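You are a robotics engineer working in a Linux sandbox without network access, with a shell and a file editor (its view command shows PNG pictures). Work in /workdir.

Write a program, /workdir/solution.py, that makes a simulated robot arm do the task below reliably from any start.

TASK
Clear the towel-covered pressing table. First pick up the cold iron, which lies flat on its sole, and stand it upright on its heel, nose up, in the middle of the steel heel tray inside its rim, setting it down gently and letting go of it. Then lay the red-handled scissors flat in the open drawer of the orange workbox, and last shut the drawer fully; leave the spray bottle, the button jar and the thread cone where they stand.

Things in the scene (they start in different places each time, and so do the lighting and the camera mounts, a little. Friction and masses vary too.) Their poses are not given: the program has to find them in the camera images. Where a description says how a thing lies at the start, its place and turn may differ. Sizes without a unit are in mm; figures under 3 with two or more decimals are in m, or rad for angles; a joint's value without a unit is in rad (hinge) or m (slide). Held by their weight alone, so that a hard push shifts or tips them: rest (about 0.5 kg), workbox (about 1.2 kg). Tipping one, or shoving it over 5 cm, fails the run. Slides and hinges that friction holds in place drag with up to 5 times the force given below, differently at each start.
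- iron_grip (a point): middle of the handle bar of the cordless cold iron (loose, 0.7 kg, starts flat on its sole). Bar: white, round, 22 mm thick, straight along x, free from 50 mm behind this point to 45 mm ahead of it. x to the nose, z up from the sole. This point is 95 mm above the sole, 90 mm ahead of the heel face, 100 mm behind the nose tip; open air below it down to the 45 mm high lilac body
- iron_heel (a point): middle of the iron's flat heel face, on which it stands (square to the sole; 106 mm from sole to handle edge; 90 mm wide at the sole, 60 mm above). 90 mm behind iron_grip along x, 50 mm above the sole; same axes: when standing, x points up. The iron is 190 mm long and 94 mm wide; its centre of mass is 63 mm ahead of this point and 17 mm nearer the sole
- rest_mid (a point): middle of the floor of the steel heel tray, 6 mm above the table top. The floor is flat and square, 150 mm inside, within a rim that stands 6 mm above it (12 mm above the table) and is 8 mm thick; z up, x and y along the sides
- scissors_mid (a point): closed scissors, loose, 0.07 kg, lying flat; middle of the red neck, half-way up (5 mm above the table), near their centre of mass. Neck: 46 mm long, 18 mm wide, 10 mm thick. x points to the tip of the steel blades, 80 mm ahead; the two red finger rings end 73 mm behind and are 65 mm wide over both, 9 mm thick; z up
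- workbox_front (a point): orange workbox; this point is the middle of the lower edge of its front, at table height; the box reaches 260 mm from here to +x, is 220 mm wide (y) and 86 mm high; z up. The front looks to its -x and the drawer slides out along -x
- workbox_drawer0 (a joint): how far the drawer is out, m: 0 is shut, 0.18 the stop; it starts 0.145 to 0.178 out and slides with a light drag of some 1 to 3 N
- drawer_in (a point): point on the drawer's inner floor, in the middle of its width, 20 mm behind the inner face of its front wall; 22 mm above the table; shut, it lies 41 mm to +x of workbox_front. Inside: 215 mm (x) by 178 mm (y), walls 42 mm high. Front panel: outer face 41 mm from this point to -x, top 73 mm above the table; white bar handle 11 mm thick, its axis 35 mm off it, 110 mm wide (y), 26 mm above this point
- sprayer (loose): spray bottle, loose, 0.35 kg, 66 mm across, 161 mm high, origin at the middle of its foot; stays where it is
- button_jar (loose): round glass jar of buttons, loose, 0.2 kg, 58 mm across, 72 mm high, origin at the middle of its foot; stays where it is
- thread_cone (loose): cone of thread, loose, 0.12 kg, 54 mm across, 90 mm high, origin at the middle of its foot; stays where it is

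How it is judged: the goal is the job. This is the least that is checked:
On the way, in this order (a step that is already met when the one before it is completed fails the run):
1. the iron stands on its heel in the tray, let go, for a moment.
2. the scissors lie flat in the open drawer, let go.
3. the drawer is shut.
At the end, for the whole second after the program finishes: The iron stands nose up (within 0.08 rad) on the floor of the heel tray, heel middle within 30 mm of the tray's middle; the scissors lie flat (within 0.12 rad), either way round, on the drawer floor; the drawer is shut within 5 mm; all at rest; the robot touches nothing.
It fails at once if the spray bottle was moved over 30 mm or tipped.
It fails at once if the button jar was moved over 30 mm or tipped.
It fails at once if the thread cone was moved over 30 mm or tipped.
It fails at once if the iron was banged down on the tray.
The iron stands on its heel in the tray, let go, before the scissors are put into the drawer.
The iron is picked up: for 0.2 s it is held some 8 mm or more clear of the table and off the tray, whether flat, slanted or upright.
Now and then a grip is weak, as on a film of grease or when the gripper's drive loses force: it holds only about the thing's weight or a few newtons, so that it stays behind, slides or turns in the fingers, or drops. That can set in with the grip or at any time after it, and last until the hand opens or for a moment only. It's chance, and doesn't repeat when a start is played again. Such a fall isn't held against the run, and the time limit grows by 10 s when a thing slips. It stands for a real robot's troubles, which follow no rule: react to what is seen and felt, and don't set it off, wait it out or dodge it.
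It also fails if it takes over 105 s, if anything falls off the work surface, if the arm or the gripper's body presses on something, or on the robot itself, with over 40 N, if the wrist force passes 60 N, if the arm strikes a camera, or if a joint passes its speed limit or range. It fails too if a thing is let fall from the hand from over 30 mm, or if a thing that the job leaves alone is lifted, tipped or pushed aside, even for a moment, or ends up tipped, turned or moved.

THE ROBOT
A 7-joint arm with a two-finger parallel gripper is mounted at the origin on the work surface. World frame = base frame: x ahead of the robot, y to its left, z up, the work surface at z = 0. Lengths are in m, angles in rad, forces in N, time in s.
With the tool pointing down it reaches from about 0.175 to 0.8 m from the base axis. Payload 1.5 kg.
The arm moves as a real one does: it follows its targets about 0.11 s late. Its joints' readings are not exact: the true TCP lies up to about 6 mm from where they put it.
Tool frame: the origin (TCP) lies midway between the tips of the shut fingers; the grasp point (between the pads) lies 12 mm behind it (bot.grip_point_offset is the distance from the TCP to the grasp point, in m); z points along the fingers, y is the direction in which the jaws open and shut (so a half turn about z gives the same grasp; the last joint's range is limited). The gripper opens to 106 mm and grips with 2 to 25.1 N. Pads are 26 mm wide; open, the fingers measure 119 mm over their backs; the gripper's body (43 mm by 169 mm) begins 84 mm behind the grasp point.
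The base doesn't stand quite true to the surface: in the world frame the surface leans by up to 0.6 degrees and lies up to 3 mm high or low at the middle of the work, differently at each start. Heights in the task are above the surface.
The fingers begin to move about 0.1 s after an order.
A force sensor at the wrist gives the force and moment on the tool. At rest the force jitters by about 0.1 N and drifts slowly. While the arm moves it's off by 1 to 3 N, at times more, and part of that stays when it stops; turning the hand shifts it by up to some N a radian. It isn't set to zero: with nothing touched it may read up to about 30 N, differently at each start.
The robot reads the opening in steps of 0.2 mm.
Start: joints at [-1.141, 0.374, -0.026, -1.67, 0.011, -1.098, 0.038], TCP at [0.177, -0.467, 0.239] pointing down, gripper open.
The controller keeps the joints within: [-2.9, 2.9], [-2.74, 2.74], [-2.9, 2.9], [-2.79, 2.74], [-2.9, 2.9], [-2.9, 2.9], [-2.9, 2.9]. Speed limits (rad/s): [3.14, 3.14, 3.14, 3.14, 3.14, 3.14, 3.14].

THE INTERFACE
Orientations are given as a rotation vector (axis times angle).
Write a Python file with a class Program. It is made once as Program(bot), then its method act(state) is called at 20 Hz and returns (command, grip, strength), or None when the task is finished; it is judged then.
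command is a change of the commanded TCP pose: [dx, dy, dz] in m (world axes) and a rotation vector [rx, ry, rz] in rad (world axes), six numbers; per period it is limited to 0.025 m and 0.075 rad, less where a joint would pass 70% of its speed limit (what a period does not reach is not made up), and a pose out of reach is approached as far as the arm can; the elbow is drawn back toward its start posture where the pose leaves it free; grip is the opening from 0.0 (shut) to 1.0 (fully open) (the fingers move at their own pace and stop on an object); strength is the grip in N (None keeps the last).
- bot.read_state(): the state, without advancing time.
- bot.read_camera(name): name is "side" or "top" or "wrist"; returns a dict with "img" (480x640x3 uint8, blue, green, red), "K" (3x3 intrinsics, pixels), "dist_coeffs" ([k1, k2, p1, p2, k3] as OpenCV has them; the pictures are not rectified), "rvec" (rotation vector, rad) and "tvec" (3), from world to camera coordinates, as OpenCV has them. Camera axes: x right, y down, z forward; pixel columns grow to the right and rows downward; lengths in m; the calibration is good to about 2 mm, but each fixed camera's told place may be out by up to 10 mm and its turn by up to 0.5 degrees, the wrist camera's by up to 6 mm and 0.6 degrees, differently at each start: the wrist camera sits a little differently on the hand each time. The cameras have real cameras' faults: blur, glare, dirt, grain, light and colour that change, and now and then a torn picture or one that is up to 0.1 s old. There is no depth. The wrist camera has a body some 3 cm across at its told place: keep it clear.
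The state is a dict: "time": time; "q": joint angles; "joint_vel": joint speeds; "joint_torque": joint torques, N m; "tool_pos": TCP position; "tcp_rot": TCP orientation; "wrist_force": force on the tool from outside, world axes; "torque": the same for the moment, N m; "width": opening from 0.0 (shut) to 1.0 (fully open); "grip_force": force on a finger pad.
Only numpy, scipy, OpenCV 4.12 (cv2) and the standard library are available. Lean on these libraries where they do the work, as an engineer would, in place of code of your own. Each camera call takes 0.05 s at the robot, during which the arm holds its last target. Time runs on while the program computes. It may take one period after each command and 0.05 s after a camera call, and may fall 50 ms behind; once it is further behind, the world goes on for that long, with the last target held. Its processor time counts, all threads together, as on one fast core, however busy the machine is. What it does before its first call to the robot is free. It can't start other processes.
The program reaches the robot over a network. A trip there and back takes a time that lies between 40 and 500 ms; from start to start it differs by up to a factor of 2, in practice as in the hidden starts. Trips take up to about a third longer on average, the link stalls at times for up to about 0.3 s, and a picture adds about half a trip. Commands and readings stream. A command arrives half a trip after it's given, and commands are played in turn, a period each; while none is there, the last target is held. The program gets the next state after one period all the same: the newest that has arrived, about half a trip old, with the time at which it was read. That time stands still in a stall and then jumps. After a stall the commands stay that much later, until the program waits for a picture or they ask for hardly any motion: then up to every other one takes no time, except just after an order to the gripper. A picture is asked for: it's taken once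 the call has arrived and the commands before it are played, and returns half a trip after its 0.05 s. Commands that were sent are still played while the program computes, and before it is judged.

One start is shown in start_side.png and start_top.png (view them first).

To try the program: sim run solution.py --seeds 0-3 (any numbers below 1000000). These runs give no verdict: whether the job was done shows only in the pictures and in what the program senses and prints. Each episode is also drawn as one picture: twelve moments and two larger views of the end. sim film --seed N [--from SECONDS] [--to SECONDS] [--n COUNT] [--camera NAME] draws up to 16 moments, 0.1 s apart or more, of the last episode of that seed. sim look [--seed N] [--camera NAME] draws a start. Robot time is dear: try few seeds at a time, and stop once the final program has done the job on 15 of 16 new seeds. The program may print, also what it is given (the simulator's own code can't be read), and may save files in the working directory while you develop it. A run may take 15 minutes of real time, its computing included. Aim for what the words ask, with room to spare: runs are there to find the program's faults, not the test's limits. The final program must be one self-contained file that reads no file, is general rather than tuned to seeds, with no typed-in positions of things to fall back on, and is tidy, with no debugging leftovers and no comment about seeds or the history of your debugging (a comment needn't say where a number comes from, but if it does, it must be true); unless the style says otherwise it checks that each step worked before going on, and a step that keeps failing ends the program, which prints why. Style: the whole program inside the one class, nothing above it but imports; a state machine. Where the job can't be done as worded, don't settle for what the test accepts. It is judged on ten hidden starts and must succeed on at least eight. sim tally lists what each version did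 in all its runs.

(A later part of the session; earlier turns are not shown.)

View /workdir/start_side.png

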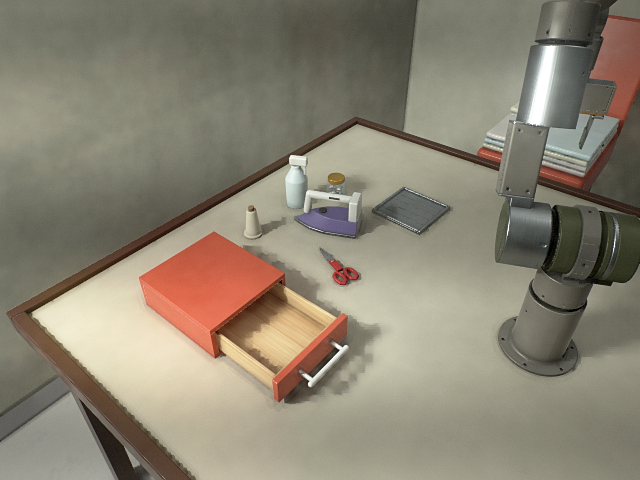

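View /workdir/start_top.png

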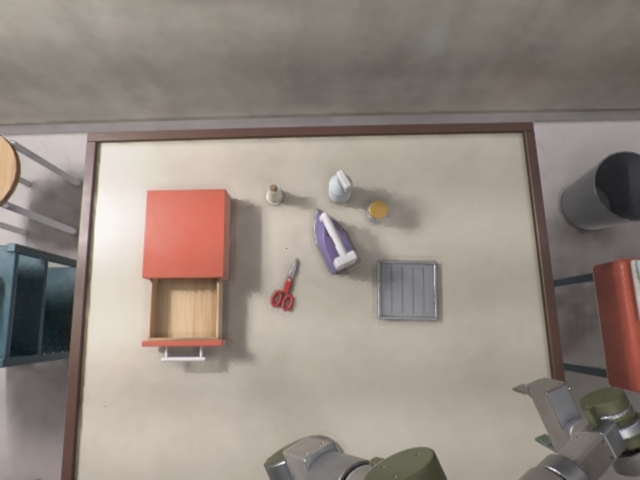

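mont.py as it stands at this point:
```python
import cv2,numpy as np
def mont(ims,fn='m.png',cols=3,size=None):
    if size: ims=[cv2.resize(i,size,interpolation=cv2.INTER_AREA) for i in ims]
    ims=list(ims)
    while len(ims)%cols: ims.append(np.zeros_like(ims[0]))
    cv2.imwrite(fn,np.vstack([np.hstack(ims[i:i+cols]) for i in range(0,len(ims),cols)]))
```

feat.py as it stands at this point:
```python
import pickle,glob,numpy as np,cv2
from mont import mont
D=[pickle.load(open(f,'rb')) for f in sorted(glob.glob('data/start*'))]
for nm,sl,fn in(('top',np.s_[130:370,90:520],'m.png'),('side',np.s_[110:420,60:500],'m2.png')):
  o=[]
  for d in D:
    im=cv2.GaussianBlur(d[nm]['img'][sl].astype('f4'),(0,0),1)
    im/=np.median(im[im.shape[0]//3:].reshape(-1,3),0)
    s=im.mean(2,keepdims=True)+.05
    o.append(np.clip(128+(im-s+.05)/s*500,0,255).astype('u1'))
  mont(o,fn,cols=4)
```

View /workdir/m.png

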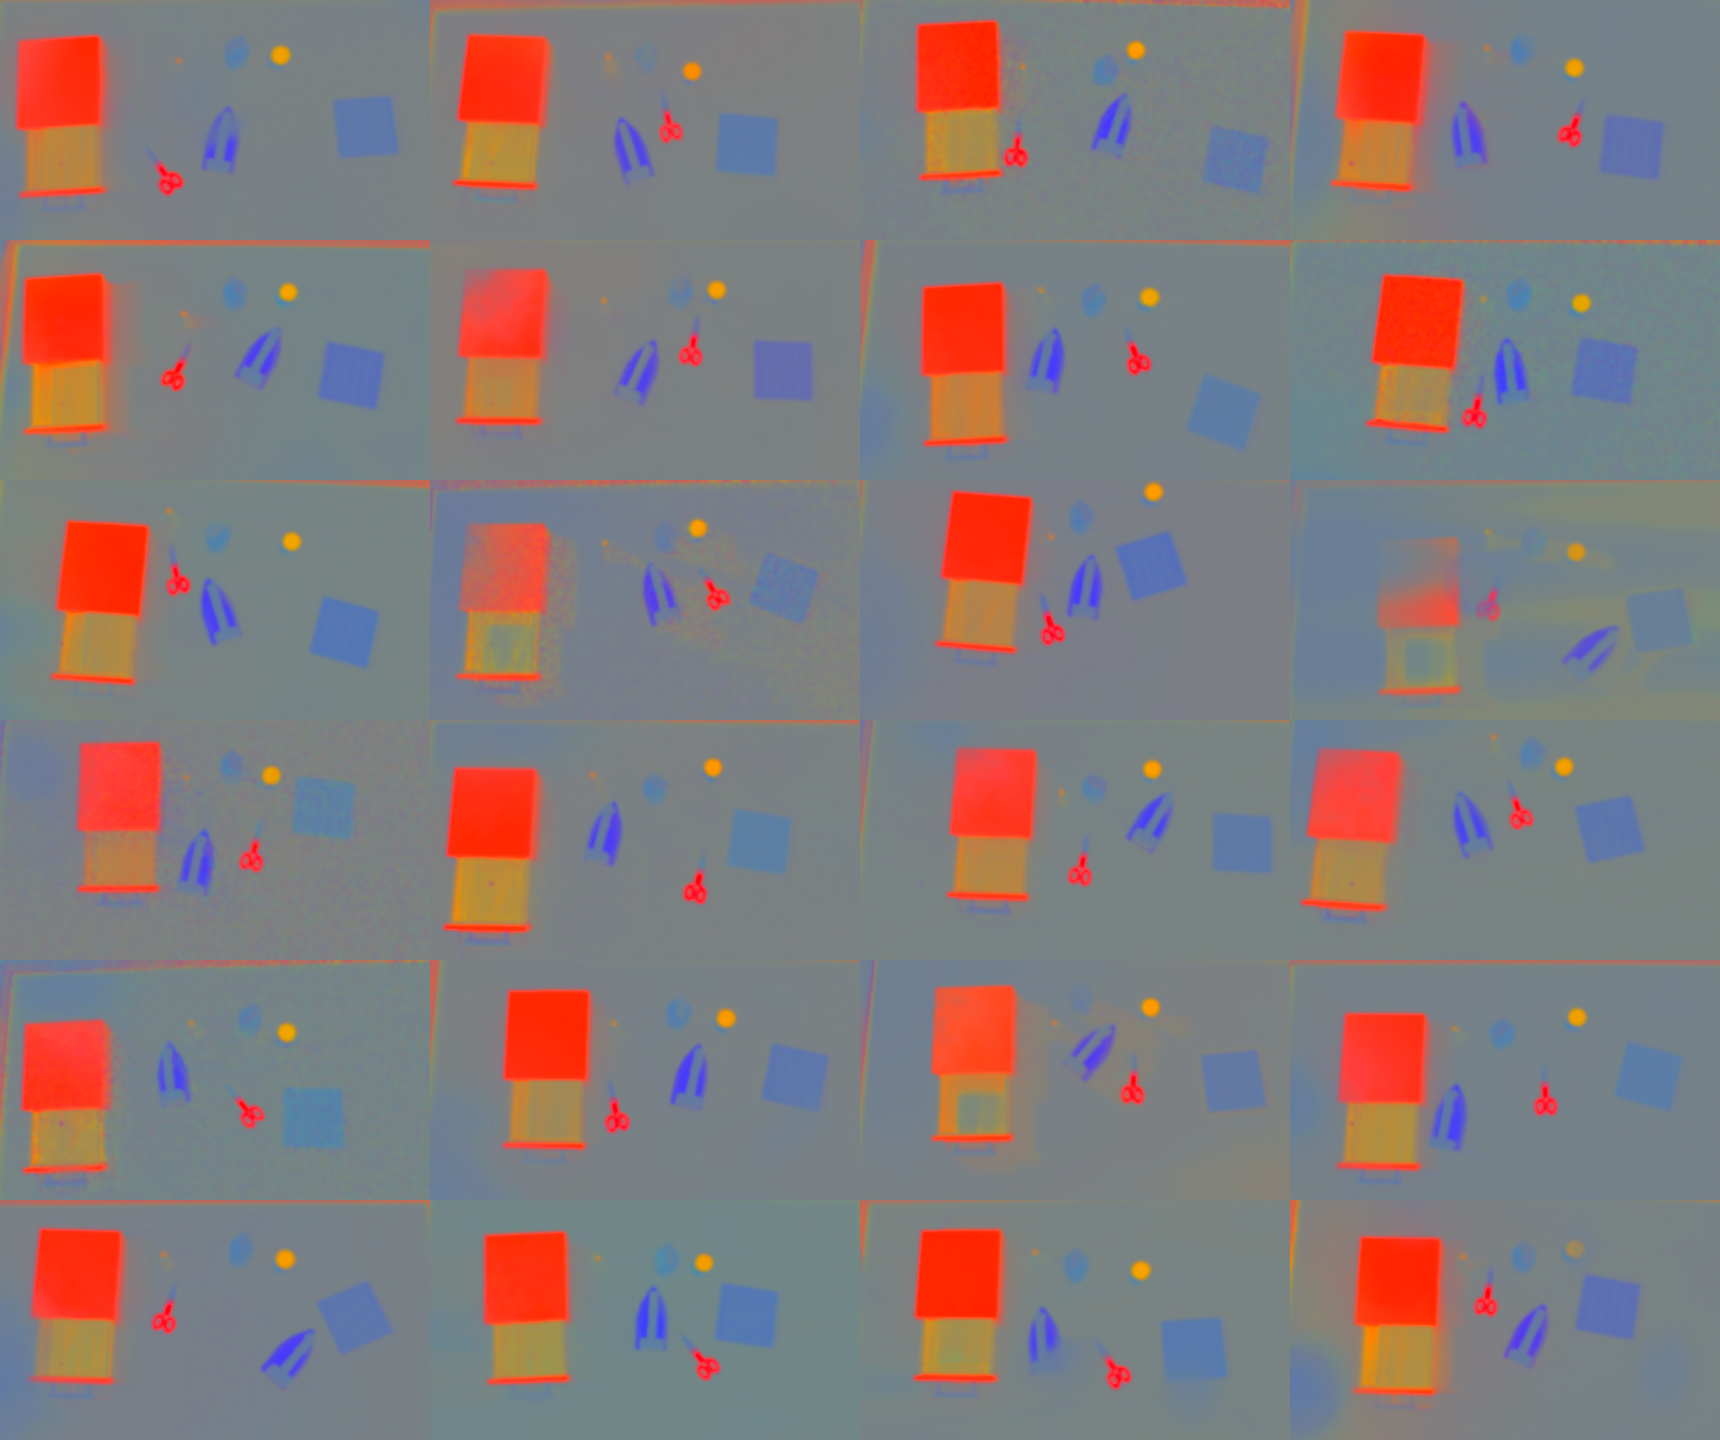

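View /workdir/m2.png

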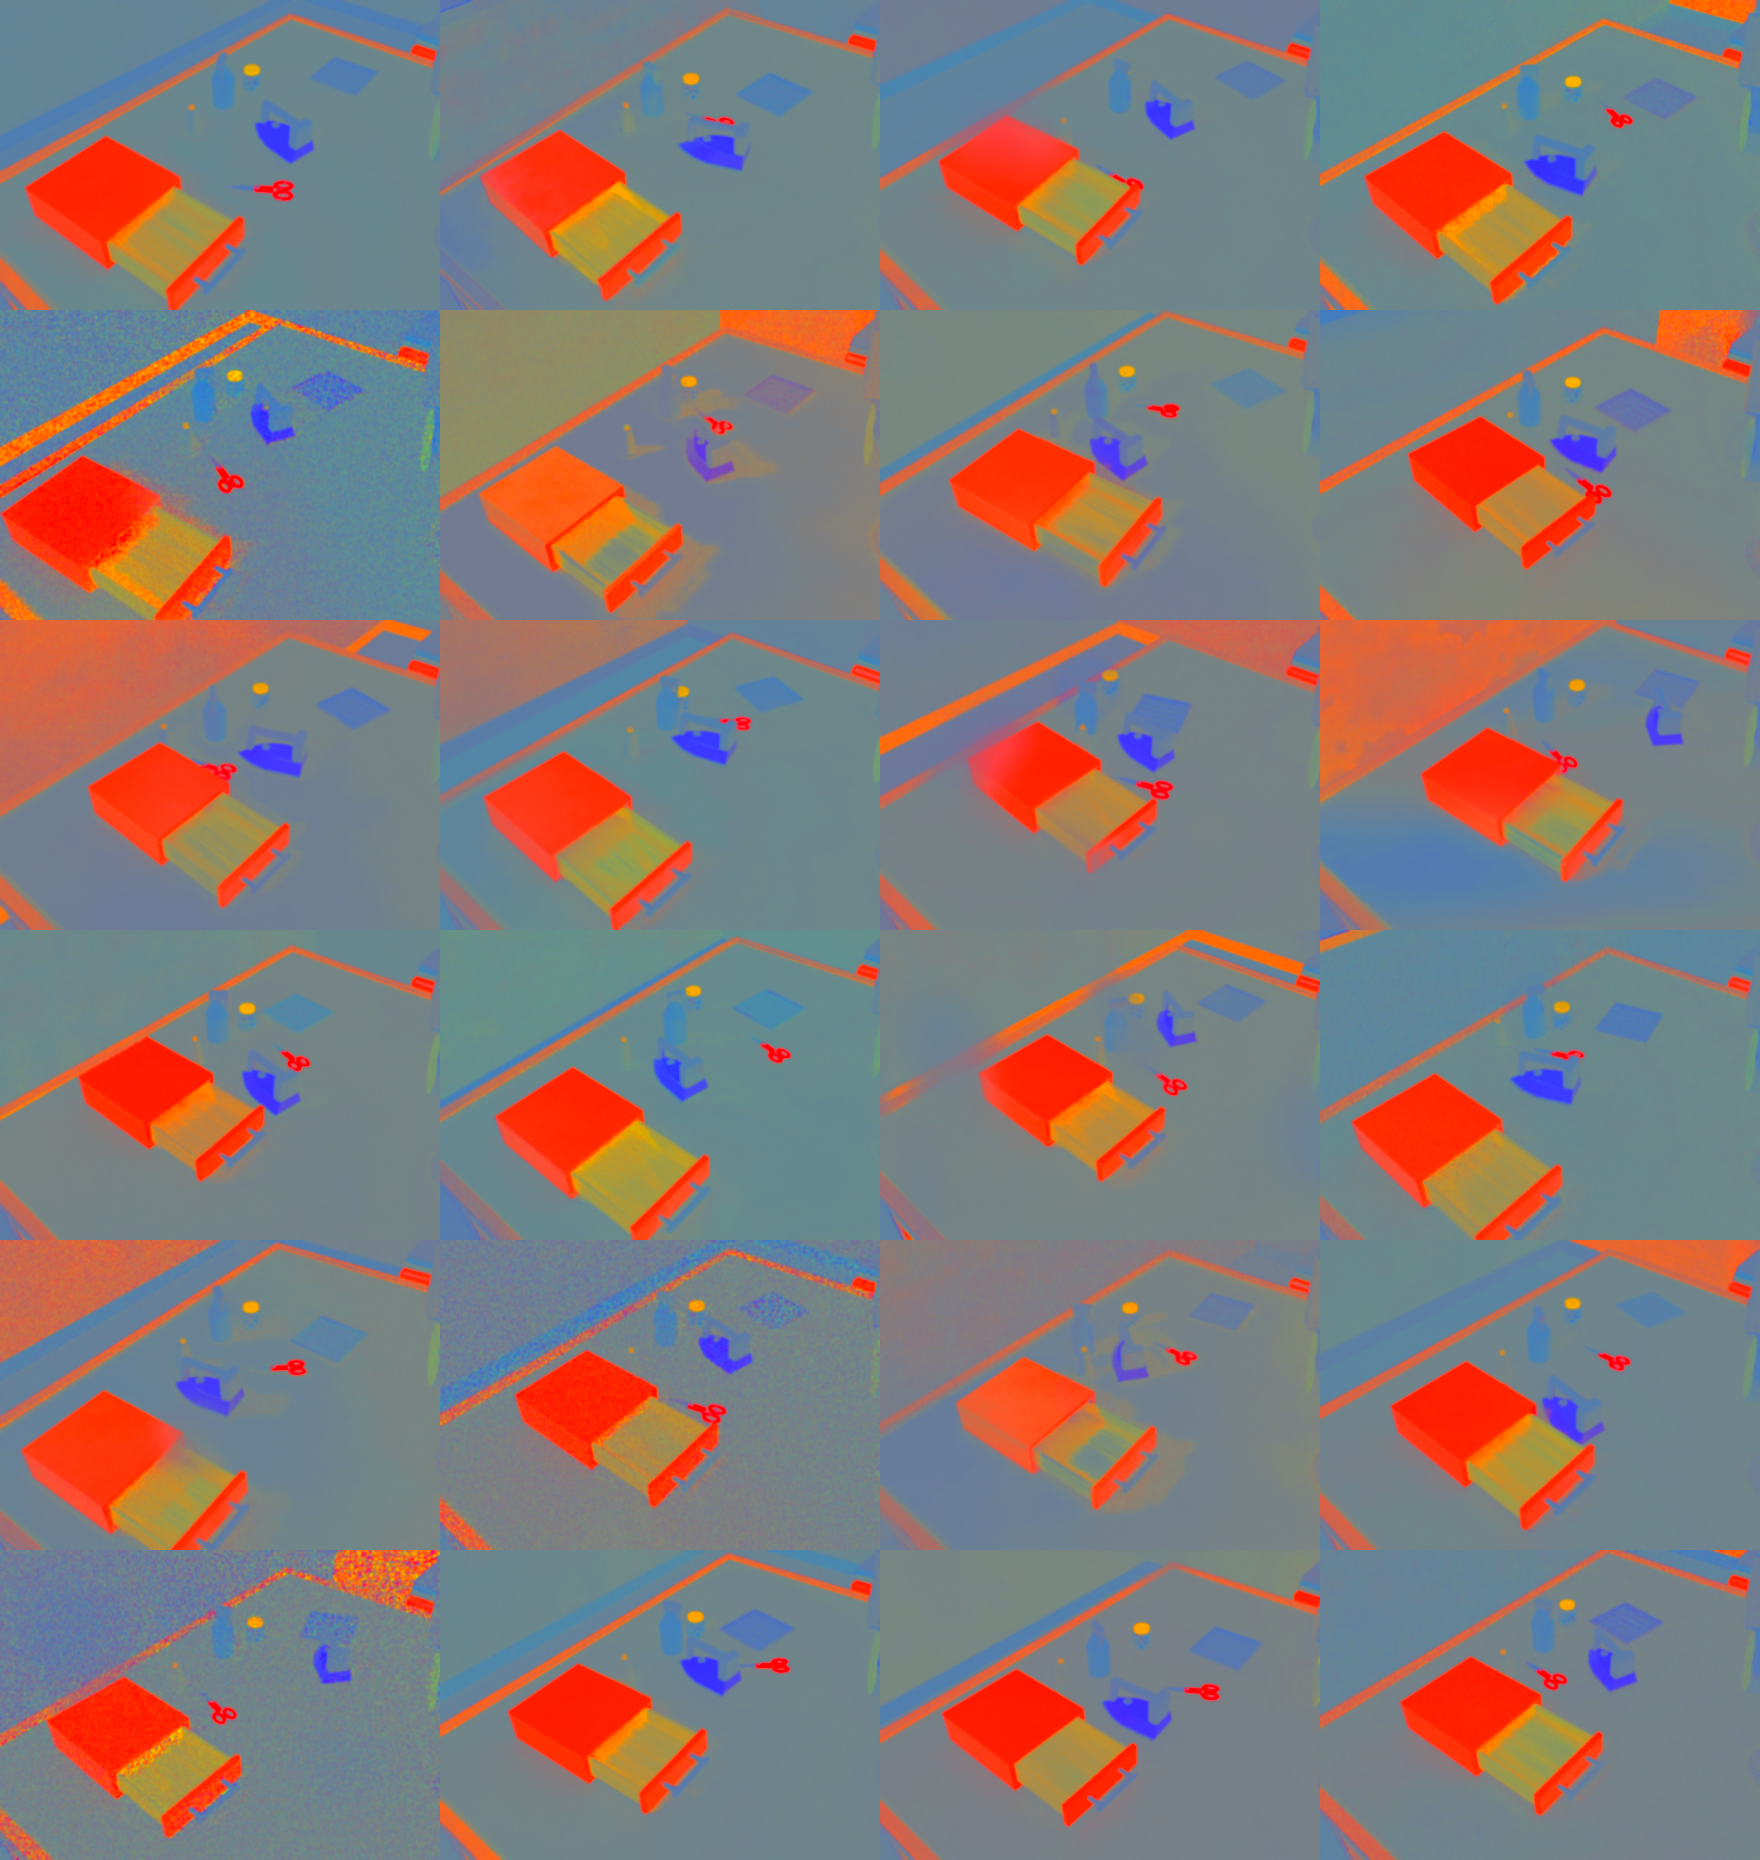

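```bash
cd /workdir; cat > vis_part.py <<'E'
    # ------------------------------------------------------------------ geometry

    @staticmethod
    def pose(xyz=(0, 0, 0), yaw=0.0, pitch=0.0, roll=0.0):
        """4x4 transform; a positive pitch lowers the x axis."""
        T = np.eye(4)
        T[:3, :3] = Rotation.from_euler("ZYX", (yaw, pitch, roll)).as_matrix()
        T[:3, 3] = xyz
        return T

    @staticmethod
    def nudge(shift, turn):
        T = np.eye(4)
        T[:3, :3] = cv2.Rodrigues(np.asarray(turn, float))[0]
        T[:3, 3] = shift
        return T

    @staticmethod
    def apply(T, points):
        return points @ T[:3, :3].T + T[:3, 3]

    @staticmethod
    def yaw_of(T):
        return np.arctan2(T[1, 0], T[0, 0])

    @staticmethod
    def wrap(angle, period=2 * np.pi):
        return (angle + period / 2) % period - period / 2

    # -------------------------------------------------------------------- shapes

    @staticmethod
    def solid(points_mm, paint):
        """Convex part. Paint: 1 has the thing's colour, 0 has not, nan is unknown."""
        corners = np.asarray(points_mm, float) / 1000
        planes = np.unique(ConvexHull(corners).equations.round(8), axis=0)
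        return SimpleNamespace(corners=corners, planes=planes, paint=paint)

    def block(self, xs, ys, zs, paint):
        return self.solid(list(product(xs, ys, zs)), paint)

    def disc(self, x, y, rx, ry, zs, paint):
        return self.solid([(x + rx * np.cos(a), y + ry * np.sin(a), z)
                           for a in np.arange(8) * np.pi / 4 for z in zs], paint)

    def make_shapes(self):
        """Each shape is a colour and groups of convex parts; every group has its own pose."""
        def mirrored(points):
            return [(x, side * y, z) for x, y, z in points for side in (1, -1)]

        ring = [(11.3 * np.cos(a), 11.3 * np.sin(a)) for a in np.arange(12) * np.pi / 6]
        iron = [  # origin at iron_grip
            self.solid(mirrored([(-90, 43, -88), (0, 45, -88), (45, 33, -88), (96, 2, -88),
                                 (-90, 30, -50), (-20, 32, -50), (15, 22, -50), (55, 3, -50)]), 1),
            self.block((-90, -64), (-30, 30), (-50, 11), 0),
            self.solid([(x, y, z) for x in (-64, 63) for y, z in ring], 0),
            self.solid([(x0 + x, y, z) for x0, z in ((55, 0), (62, -68)) for x, y in ring], 0),
            self.disc(18, 0, 12, 12, (-50, -44), 0)]
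        scissors = [self.block((-23, 23), (-9, 9), (-5, 4), 1)]  # origin at scissors_mid
        for y in (-16.5, 16.5):
            scissors += [self.disc(-48, y, 25.5, 16.5, (-0.5, 0), 1),
                         self.disc(-48, y, 15, 7, (0, 0.3), 0)]
        tray = [self.block((-83, 83), (-83, 83), (-6, 6), 1)]  # origin at rest_mid
        case = [self.block((0, 260), (-110, 110), (78, 86), 1),  # origin at workbox_front
                self.block((0, 260), (-110, -102), (0, 78), 1),
                self.block((0, 260), (102, 110), (0, 78), 1),
                self.block((250, 260), (-102, 102), (0, 78), 1),
                self.block((0, 250), (-102, 102), (0, 10), np.nan)]
        drawer = [self.block((0, 13), (-108, 108), (8, 73), 1),  # origin below the panel's face
                  self.block((13, 240), (-97, 97), (14, 64), 0),
                  self.block((-40, 0), (-55, 55), (42, 54), np.nan)]
        self.shapes = {
            "iron": SimpleNamespace(colour="lilac", groups=[iron]),
            "scissors": SimpleNamespace(colour="red", groups=[scissors]),
            "tray": SimpleNamespace(colour="blue", groups=[tray]),
            "box": SimpleNamespace(colour="red", groups=[case, drawer])}

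    def hand_parts(self, half_gap, paint):
        """Pads, fingers, their carriages and the gripper's body, in the tool frame."""
        parts = [self.block((-21.5, 21.5), (-85, 85), (-140, -103), paint)]
        for side in (1, -1):
            def slab(inner, outer, profile):
                return self.solid([(x * w, side * (half_gap + y), z) for x in (1, -1)
                                   for y in (inner, outer) for w, z in profile], paint)
            parts += [slab(0, 3, ((11, -1), (13, -48))),
                      slab(3, 6.5, ((11, 0), (14, -84))),
                      slab(0, 30, ((16, -84), (16, -103)))]
        return parts

    # -------------------------------------------------------------------- vision

    def make_view(self, name, shot):
        """Undistorted, white-balanced picture with its pinhole camera."""
        K = np.asarray(shot["K"], float)
        if name not in self.lens_maps:
            self.lens_maps[name] = cv2.initUndistortRectifyMap(
                K, np.asarray(shot["dist_coeffs"], float), None, K, (640, 480), cv2.CV_16SC2)
        img = cv2.remap(shot["img"], *self.lens_maps[name], cv2.INTER_LINEAR,
                        borderMode=cv2.BORDER_REPLICATE)
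        img = cv2.GaussianBlur(img.astype(np.float32), (0, 0), 0.9)
        sample = img[160::8, 80:560:8].reshape(-1, 3)
        tint = np.ptp(sample, axis=1) / (sample.mean(axis=1) + 1)
        img /= np.median(sample[tint <= np.quantile(tint, 0.5)], axis=0) + 1
        view = SimpleNamespace(name=name, K=K, img=img, maps={}, hidden=[], tool=None,
                               T=self.nudge(np.ravel(shot["tvec"]), np.ravel(shot["rvec"])))
        if name == "wrist":
            view.tool = np.linalg.inv(view.T) @ self.TOLD_MOUNT
            view.T = self.mount_fix @ view.T
        return view

    def colour_map(self, view, colour):
        """How much each pixel has of a colour, whatever its brightness."""
        if colour not in view.maps:
            b, g, r = cv2.split(view.img)
            light = (b + g + r) / 3 + 0.12
            view.maps[colour] = {
                "red": lambda: (r - g - np.abs(g - b)) / light,
                "lilac": lambda: (b - g + np.minimum(r - g, b - g)) / light,
                "blue": lambda: 2 * (b - (r + g) / 2) / light,
                "gold": lambda: (np.minimum(r, g) - b) / light,
                "dark": lambda: -np.log(light)}[colour]()
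        return view.maps[colour]

    def edge_field(self, view, colour):
        """Colour gradient at half size, its length squashed to below 1."""
        if (colour, "edges") not in view.maps:
            small = cv2.pyrDown(self.colour_map(view, colour))
            gx, gy = (cv2.Sobel(small, -1, *d, scale=1 / 8) for d in ((1, 0), (0, 1)))
            size = cv2.magnitude(gx, gy)
            size += max(self.FAINT_EDGE, 2 * float(np.median(size[::4, ::4])))
            view.maps[colour, "edges"] = cv2.merge([gx / size, gy / size])
        return view.maps[colour, "edges"]

    @staticmethod
    def sample(image, pixels):
        return cv2.remap(image, np.ascontiguousarray(pixels, np.float32), None, cv2.INTER_LINEAR)

    def project(self, view, T, points):
        p = self.apply(view.T @ T, points) @ view.K.T
        return p[:, :2] / np.maximum(p[:, 2:], 0.01)

    def outline(self, view, shape, poses, spacing):
        """Visible colour borders: model points, their group, pixels, normals toward the colour."""
        parts = [(part, T, k) for k, T in enumerate(poses) for part in shape.groups[k]]
        rows = []
        for index, (part, T, k) in enumerate(parts):
            if np.isnan(part.paint):
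                continue
            pixels = self.project(view, T, part.corners)
            hull = cv2.convexHull(pixels.astype(np.float32), returnPoints=False).ravel()
            after = np.roll(hull, -1)
            sides = pixels[after] - pixels[hull]
            lengths = np.hypot(*sides.T) + 1e-9
            ends = np.cumsum(lengths)
            along = np.arange(spacing / 2, ends[-1], max(spacing, ends[-1] / 200))
            i = np.searchsorted(ends, along)
            share = ((ends[i] - along) / lengths[i])[:, None]
            points = share * part.corners[hull[i]] + (1 - share) * part.corners[after[i]]
            inward = sides[i, ::-1] * (-1, 1) / lengths[i, None]
            rows.append(np.c_[points, self.project(view, T, points), inward,
                              np.tile((k, index), (len(i), 1))])
        rows = np.vstack(rows)
        rows = rows[np.all((rows[:, 3:5] > 4) & (rows[:, 3:5] < (635, 475)), axis=1)]
        probes = np.vstack([rows[:, 3:5] + rows[:, 5:7], rows[:, 3:5] - 2 * rows[:, 5:7]])
        rays = np.c_[probes, np.ones(len(probes))] @ np.linalg.inv(view.K).T
        parts += [(part, view.tool, None) for part in view.hidden]
        depths = []
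        for part, T, _ in parts:
            to_camera = view.T @ T
            normals = part.planes[:, :3] @ to_camera[:3, :3].T
            slope = normals @ rays.T
            reach = (normals @ to_camera[:3, 3] - part.planes[:, 3])[:, None] / (slope + 1e-12)
            enter = np.where(slope < 0, reach, 0).max(axis=0)
            depths.append(np.where(enter < np.where(slope > 0, reach, 9).min(axis=0), enter, 10))
        first = np.argmin(depths + [np.full(len(rays), 9.0)], axis=0).reshape(2, -1)
        paint = np.array([part.paint for part, _, _ in parts] + [0.0])[first]
        step = paint[0] - paint[1]
        keep = (first[0] == rows[:, 8]) & (np.abs(step) == 1)
        rows = rows[keep]
        return SimpleNamespace(points=rows[:, :3], group=rows[:, 7], pixels=rows[:, 3:5],
                               normals=rows[:, 5:7] * step[keep, None])

    def best_shift(self, view, shape, poses, reach):
        """Slide the outline over the picture: (match from 0 to 1, shift in pixels)."""
        line = self.outline(view, shape, poses, 4 if view.name == "wrist" else 3)
        if len(line.pixels) < 12:
            return 0.0, np.zeros(2)
        steps = np.arange(-reach, reach + 1, 2.0)
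        shifts = np.stack(np.meshgrid(steps, steps), axis=-1).reshape(-1, 2)
        field = self.sample(self.edge_field(view, shape.colour), (line.pixels + shifts[:, None]) / 2)
        match = np.einsum("snk,nk->s", field, line.normals) / (len(line.pixels) + 6)
        return match.max(), shifts[match.argmax()]

    def fit(self, view, shape, poses_of, start, spread, reach):
        """Fit pose parameters to the picture's colour borders, searching `reach` pixels around.

        Returns the parameters and the share of the outline that lies on a border."""
        start, spread = np.array(start, float), np.array(spread, float)
        params, share = start, 0.0
        shift = self.best_shift(view, shape, poses_of(start), reach)[1]
        colour = self.colour_map(view, shape.colour)
        for span in (6, 4, 3, 3):
            line = self.outline(view, shape, poses_of(params), 3)
            if len(line.pixels) < 20:
                return params, 0.0
            steps = np.arange(-span - 2.0, span + 3)
            centres = line.pixels + shift
            profile = self.sample(colour, centres[:, None] + steps[:, None] * line.normals[:, None])
            slope = (profile[:, 2:] - profile[:, :-2]) / 2
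            peak = slope[:, 1:-1].argmax(axis=1) + 1
            before, top, after = (slope[np.arange(len(peak)), peak + d] for d in (-1, 0, 1))
            offset = steps[peak + 1] + (after - before) / (2 * (2 * top - before - after) + 1e-9)
            found = (top > max(0.3 * np.median(top), self.FAINT_EDGE / 2)) & (top >= np.maximum(before, after))
            targets = centres + np.where(found, offset, 0)[:, None] * line.normals

            def misses(p):
                pixels = np.empty_like(targets)
                for k, T in enumerate(poses_of(p)):
                    pixels[line.group == k] = self.project(view, T, line.points[line.group == k])
                return np.sum((pixels - targets) * line.normals, axis=1)

            weights = found * 1.0
            for scale in (span, span / 3):
                params = least_squares(lambda p: np.r_[misses(p) * weights / 2, (p - start) / spread],
                                       params, x_scale=spread, method="lm", ftol=1e-3).x
                weights = found / np.hypot(1, misses(params) / scale)
            share = np.mean(found & (np.abs(misses(params)) < 1.5))
            shift = 0
        return params, share

    def blob_places(self, views, colour, radius, height, taken, count):
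        """Places on the table where the views agree on a blob of a colour, best first."""
        xs, ys = np.arange(0.2, 0.86, 0.005), np.arange(-0.62, 0.62, 0.005)
        grid = np.stack(np.meshgrid(xs, ys, [height], indexing="ij"), axis=-1).reshape(-1, 3)
        total = 0
        for view in views:
            sigma = 0.6 * radius * view.K[0, 0] / self.apply(view.T, grid.mean(axis=0))[2]
            shrink = max(1, int(sigma / 2))
            small = cv2.resize(self.colour_map(view, colour), None, fx=1 / shrink, fy=1 / shrink,
                               interpolation=cv2.INTER_AREA)
            blobs = (cv2.GaussianBlur(small, (0, 0), sigma / shrink)
                     - cv2.GaussianBlur(small, (0, 0), 2 * sigma / shrink))
            pixels = (self.project(view, np.eye(4), grid) + 0.5) / shrink - 0.5
            blobs = self.sample(blobs, pixels.reshape(len(xs), len(ys), 2))
            if view.name == "side":
                blobs = 0.6 * cv2.dilate(blobs, np.ones((9, 9)))
            total = total + np.sqrt(np.maximum(blobs, 0)).ravel()
        for body in taken:
            total[self.distance(body, grid * (1, 1, 0)) < 0.015] = 0
        places = []
        for _ in range(count):
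            places.append(grid[total.argmax()])
            total[np.linalg.norm(grid - places[-1], axis=1) < 2 * radius] = 0
        return places

    def search(self, views, name, guesses):
        """The guess (a list of poses) that best matches the views, refitted in the clearest."""
        shape = self.shapes[name]
        first = [self.best_shift(views[0], shape, poses, 12)[0] for poses in guesses]
        results = []
        for i in np.argsort(first)[-4:]:
            for view in views:
                poses = self.refit(view, name, guesses[i], 12, 0.03, 0.3)[0]
                results.append((sum(self.best_shift(v, shape, poses, 6)[0] for v in views)
                                / len(views) + 0.1 * (view is views[0]), poses))
        return max(results, key=lambda result: result[0])

    def refit(self, view, name, poses, reach, place, turn, height=1e-4):
        """Refit a thing's place and yaw on the table (and how far the drawer is out)."""
        def poses_of(p):
            move = self.nudge(poses[0][:3, 3] + p[:3], (0, 0, p[3])) @ self.nudge(-poses[0][:3, 3], (0, 0, 0))
            moved = [move @ T for T in poses]
            if len(p) > 4:
                moved[1][:3, 3] += p[4] * moved[1][:3, 0]
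            return moved
        spread = [place, place, height, turn] + [0.02] * (len(poses) - 1)
        params, share = self.fit(view, self.shapes[name], poses_of, np.zeros(len(spread)), spread, reach)
        return poses_of(params), share

    def distance(self, body, points):
        """Distance of points from an obstacle: an upright block with rounded plan."""
        local = self.apply(np.linalg.inv(body.T), points)
        beyond = np.maximum(np.abs(local[:, :2]) - body.half, 0)
        aside = np.maximum(np.hypot(*beyond.T) - body.radius, 0)
        return np.hypot(aside, np.maximum(points[:, 2] - body.height, 0))
E
cat > head0.py <<'E'
from itertools import product
from types import SimpleNamespace

import cv2
import numpy as np
from scipy.optimize import least_squares
from scipy.spatial import ConvexHull
from scipy.spatial.transform import Rotation
class Program:
    FAINT_EDGE=0.015
    def __init__(self):
        self.lens_maps={};self.mount_fix=np.eye(4);self.make_shapes()
        self.TOLD_MOUNT=np.linalg.inv(self.nudge((0.0782,-0.021,-0.1535),(0,0,0))@self.pose(pitch=-0.2863)@self.pose(yaw=np.pi/2))
E
cat > dev.py <<'E'
import pickle,glob,numpy as np,cv2,time
from mont import mont
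from types import SimpleNamespace as NS
from scipy.spatial.transform import Rotation
np.set_printoptions(precision=4,suppress=True,linewidth=150)
cv2.setNumThreads(1)
def load0():
    g={};exec(open('head0.py').read()+open('vis_part.py').read(),g);return g['Program']
def starts(): return [pickle.load(open(f,'rb')) for f in sorted(glob.glob('data/start*'))]
def canvas(v,s=2): return cv2.resize(np.clip(v.img*150,0,255).astype('u1'),None,fx=s,fy=s,interpolation=cv2.INTER_CUBIC)
def draw(P,im,v,shape,poses,s=2,col=(0,255,0)):
    for u in P.outline(v,shape,poses,3).pixels: cv2.circle(im,tuple(int(round(a*4)) for a in (u+.5)*s-.5),3,col,-1,shift=2)
E
cat > t1.py <<'E'
from dev import *
P=load0()();D=starts();ims=[]
d=D[0];v=P.make_view('wrist',d['wrist']);print(v.tool,d['st']['tool_pos'],Rotation.from_rotvec(d['st']['tcp_rot']).as_matrix())
for d in D:
    t=time.time()
    V=[P.make_view(n,d[n]) for n in('top','side')]
    taken=[];R={}
    G=[]
    for p in P.blob_places(V,'red',.12,.086,taken,1):
        for a in np.arange(-.8,.81,.2):
            T=P.pose(p*(1,1,0),a)@P.pose((-.13,0,0));G.append([T,T@P.pose((-.16,0,0))])
    R['box']=P.search(V,'box',G);T=R['box'][1][0]
    taken.append(NS(T=T@P.pose((.05,0,0)),half=(.22,.11),radius=0,height=.086))
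    G=[[P.pose((p[0],p[1],.095),a)@P.pose((.015,0,0))] for p in P.blob_places(V,'lilac',.05,.035,taken,1) for a in np.arange(24)*np.pi/12]
    R['iron']=P.search(V,'iron',G);T=R['iron'][1][0]
    taken.append(NS(T=T,half=(.06,0),radius=.05,height=.1))
    G=[[P.pose(p,a)@P.pose((.032,0,0))] for p in P.blob_places(V,'red',.035,.005,taken,3) for a in np.arange(18)*np.pi/9]
    R['scissors']=P.search(V,'scissors',G);T=R['scissors'][1][0]
    taken.append(NS(T=T,half=(.05,0),radius=.03,height=.1))
    G=[[P.pose(p,a)] for p in P.blob_places(V,'blue',.08,.006,taken,4) for a in np.arange(6)*np.pi/12]
    R['tray']=P.search(V,'tray',G);T=R['tray'][1][0]
    taken.append(NS(T=T,half=(.083,.083),radius=0,height=.1))
    B=[]
    for col,r,h in(('gold',.028,.068),('blue',.033,.06),('gold',.008,.086)):
        p=P.blob_places(V,col,r,h,taken,1)[0];B.append(p);taken.append(NS(T=P.pose(p),half=(0,0),radius=.033,height=.1))
    print(round(time.time()-t,2),*[f'{k} {s:.2f} {T[0][:2,3].round(3)} {P.yaw_of(T[0]):.2f}' for k,(s,T) in R.items()],np.array(B)[:,:2].ravel().round(2))
    im=canvas(V[0],1)
    for k,(s,T) in R.items(): draw(P,im,V[0],P.shapes[k],T,1)
    for u,c in zip(P.project(V[0],np.eye(4),np.array(B)),((0,0,255),(255,0,0),(255,0,255))): cv2.circle(im,tuple(u.astype(int).tolist()),7,c,1)
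    ims.append(im[110:370,70:540])
mont(ims,cols=4)
E
export OMP_NUM_THREADS=1 OPENBLAS_NUM_THREADS=1; python3 t1.py
```

View /workdir/m.png

```text
[[ 0.3557 -0.9346 -0.0003  0.1773]
 [-0.9346 -0.3557  0.0078 -0.4638]
 [-0.0074 -0.0025 -1.      0.236 ]
 [ 0.      0.      0.      1.    ]] [ 0.1772 -0.4639  0.236 ] [[ 0.3552 -0.9348 -0.0009]
 [-0.9348 -0.3552  0.0075]
 [-0.0073 -0.0019 -1.    ]]
0.87 box 0.91 [0.549 0.422] 0.05 iron 0.80 [ 0.527 -0.011] -0.19 scissors 0.71 [0.447 0.159] 0.58 tray 0.82 [ 0.558 -0.409] 0.06 [ 0.75 -0.17  0.84  0.43  0.73  0.11]
0.83 box 0.77 [0.562 0.425] -0.06 iron 0.82 [0.491 0.073] 0.30 scissors 0.53 [ 0.583 -0.033] 0.18 tray 0.82 [ 0.497 -0.254] -0.12 [ 0.7  -0.1   0.66  0.57  0.74  0.13]
0.83 box 0.90 [0.59 0.33] 0.08 iron 0.82 [ 0.574 -0.103] -0.32 scissors 0.54 [0.523 0.173] -0.07 tray 0.80 [ 0.479 -0.446] 1.36 [ 0.78 -0.16  0.38  0.35  0.72  0.16]
0.84 box 0.89 [0.525 0.379] -0.03 iron 0.84 [0.514 0.139] 0.19 scissors 0.66 [ 0.559 -0.167] -0.37 tray 0.58 [0.498 0.185] 0.26 [ 0.7  -0.15  0.83  0.37  0.74  0.09]
0.81 box 0.84 [0.543 0.44 ] 0.07 iron 0.77 [ 0.589 -0.103] -0.51 scissors 0.66 [0.561 0.131] -0.43 tray 0.72 [ 0.536 -0.354] -0.19 [ 0.76 -0.17  0.5   0.57  0.69  0.12]
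0.83 box 0.84 [0.57  0.398] -0.02 iron 0.81 [0.539 0.025] -0.43 scissors 0.65 [ 0.623 -0.125] -0.22 tray 0.74 [ 0.531 -0.374] 1.51 [ 0.75 -0.18  0.37  0.44  0.72  0.12]
0.82 box 0.90 [0.511 0.333] 0.09 iron 0.82 [0.571 0.109] -0.16 scissors 0.67 [ 0.612 -0.127] 0.36 tray 0.49 [0.572 0.153] 0.03 [ 0.75 -0.16  0.81  0.36  0.75  0.13]
0.81 box 0.91 [0.546 0.256] -0.07 iron 0.83 [ 0.55  -0.006] 0.13 scissors 0.66 [0.464 0.082] -0.16 tray 0.82 [ 0.555 -0.273] 1.41 [ 0.74 -0.2   0.69  0.1   0.74  0.07]
0.82 box 0.87 [0.517 0.312] -0.04 iron 0.84 [ 0.541 -0.008] 0.34 scissors 0.59 [0.661 0.115] 0.22 tray 0.86 [ 0.494 -0.368] 1.32 [ 0.74 -0.21  0.81  0.29  0.81  0.13]
0.82 box 0.76 [0.547 0.412] -0.04 iron 0.80 [ 0.61  -0.018] 0.23 scissors 0.68 [ 0.629 -0.167] 0.48 tray 0.80 [ 0.616 -0.38 ] 1.17 [ 0.78 -0.13  0.35  0.46  0.73 -0.07]
0.82 box 0.89 [0.582 0.264] -0.06 iron 0.84 [ 0.591 -0.025] -0.13 scissors 0.68 [0.497 0.081] 0.30 tray 0.80 [ 0.657 -0.209] 0.33 [ 0.86 -0.2   0.69  0.12  0.72  0.08]
0.8 box 0.79 [0.474 0.27 ] 0.02 iron 0.81 [ 0.428 -0.217] -0.83 scissors 0.54 [0.584 0.069] -0.30 tray 0.39 [0.402 0.454] 0.03 [ 0.69 -0.16  0.59  0.13  0.75  0.08]
0.8 box 0.90 [0.59 0.29] 0.01 iron 0.82 [0.514 0.075] -0.21 scissors 0.65 [ 0.559 -0.086] -0.24 tray 0.76 [ 0.667 -0.284] -0.13 [ 0.75 -0.13  0.73  0.15  0.7  -0.1 ]
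0.79 box 0.87 [0.498 0.428] -0.01 iron 0.82 [0.594 0.126] -0.23 scissors 0.65 [ 0.471 -0.135] -0.25 tray 0.80 [ 0.573 -0.308] -0.15 [ 0.77 -0.17  0.8   0.41  0.74  0.16]
0.79 box 0.91 [0.551 0.268] -0.01 iron 0.78 [ 0.625 -0.186] -0.53 scissors 0.68 [0.507 0.015] -0.16 tray 0.81 [ 0.561 -0.435] -0.04 [ 0.76 -0.17  0.76  0.12  0.68  0.08]
0.79 box 0.89 [0.528 0.434] -0.03 iron 0.79 [0.597 0.12 ] 0.35 scissors 0.59 [ 0.659 -0.011] 0.34 tray 0.85 [ 0.593 -0.278] 0.24 [ 0.76 -0.14  0.32  0.47  0.77 -0.08]
0.8 box 0.90 [0.494 0.436] 0.03 iron 0.79 [0.605 0.15 ] 0.12 scissors 0.66 [ 0.515 -0.046] 0.65 tray 0.79 [ 0.471 -0.245] -0.05 [ 0.71 -0.17  0.8   0.47  0.73  0.09]
0.81 box 0.88 [0.537 0.312] 0.01 iron 0.78 [ 0.57  -0.087] -0.21 scissors 0.68 [0.485 0.127] 0.19 tray 0.71 [ 0.572 -0.376] 1.36 [ 0.73 -0.17  0.65  0.46  0.7   0.13]
0.78 box 0.88 [0.55  0.313] 0.04 iron 0.81 [ 0.643 -0.013] -0.67 scissors 0.65 [ 0.563 -0.128] -0.06 tray 0.81 [ 0.561 -0.408] 0.12 [ 0.75 -0.16  0.85  0.3   0.7   0.1 ]
0.79 box 0.91 [0.508 0.346] 0.00 iron 0.83 [0.486 0.167] -0.15 scissors 0.67 [ 0.564 -0.096] 0.03 tray 0.76 [ 0.604 -0.39 ] 1.29 [ 0.76 -0.18  0.81  0.34  0.72  0.15]
0.78 box 0.72 [0.59  0.385] -0.04 iron 0.75 [ 0.494 -0.205] -0.74 scissors 0.58 [0.636 0.139] -0.29 tray 0.70 [ 0.598 -0.39 ] 0.38 [ 0.75 -0.19  0.77  0.53  0.7  -0.15]
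0.79 box 0.92 [0.538 0.317] 0.05 iron 0.83 [ 0.566 -0.023] -0.05 scissors 0.64 [ 0.462 -0.153] 0.65 tray 0.85 [ 0.577 -0.298] 1.42 [ 0.72 -0.16  0.73  0.19  0.72  0.13]
0.79 box 0.91 [0.565 0.342] -0.02 iron 0.80 [0.515 0.116] 0.07 scissors 0.64 [ 0.454 -0.064] 0.51 tray 0.82 [ 0.486 -0.295] 0.05 [ 0.7  -0.15  0.73  0.2   0.75  0.14]
0.79 box 0.91 [0.52 0.31] 0.00 iron 0.82 [ 0.517 -0.06 ] -0.43 scissors 0.68 [0.641 0.062] -0.15 tray 0.84 [ 0.6   -0.285] 1.39 [ 0.76 -0.18  0.63  0.17  0.72  0.13]
```

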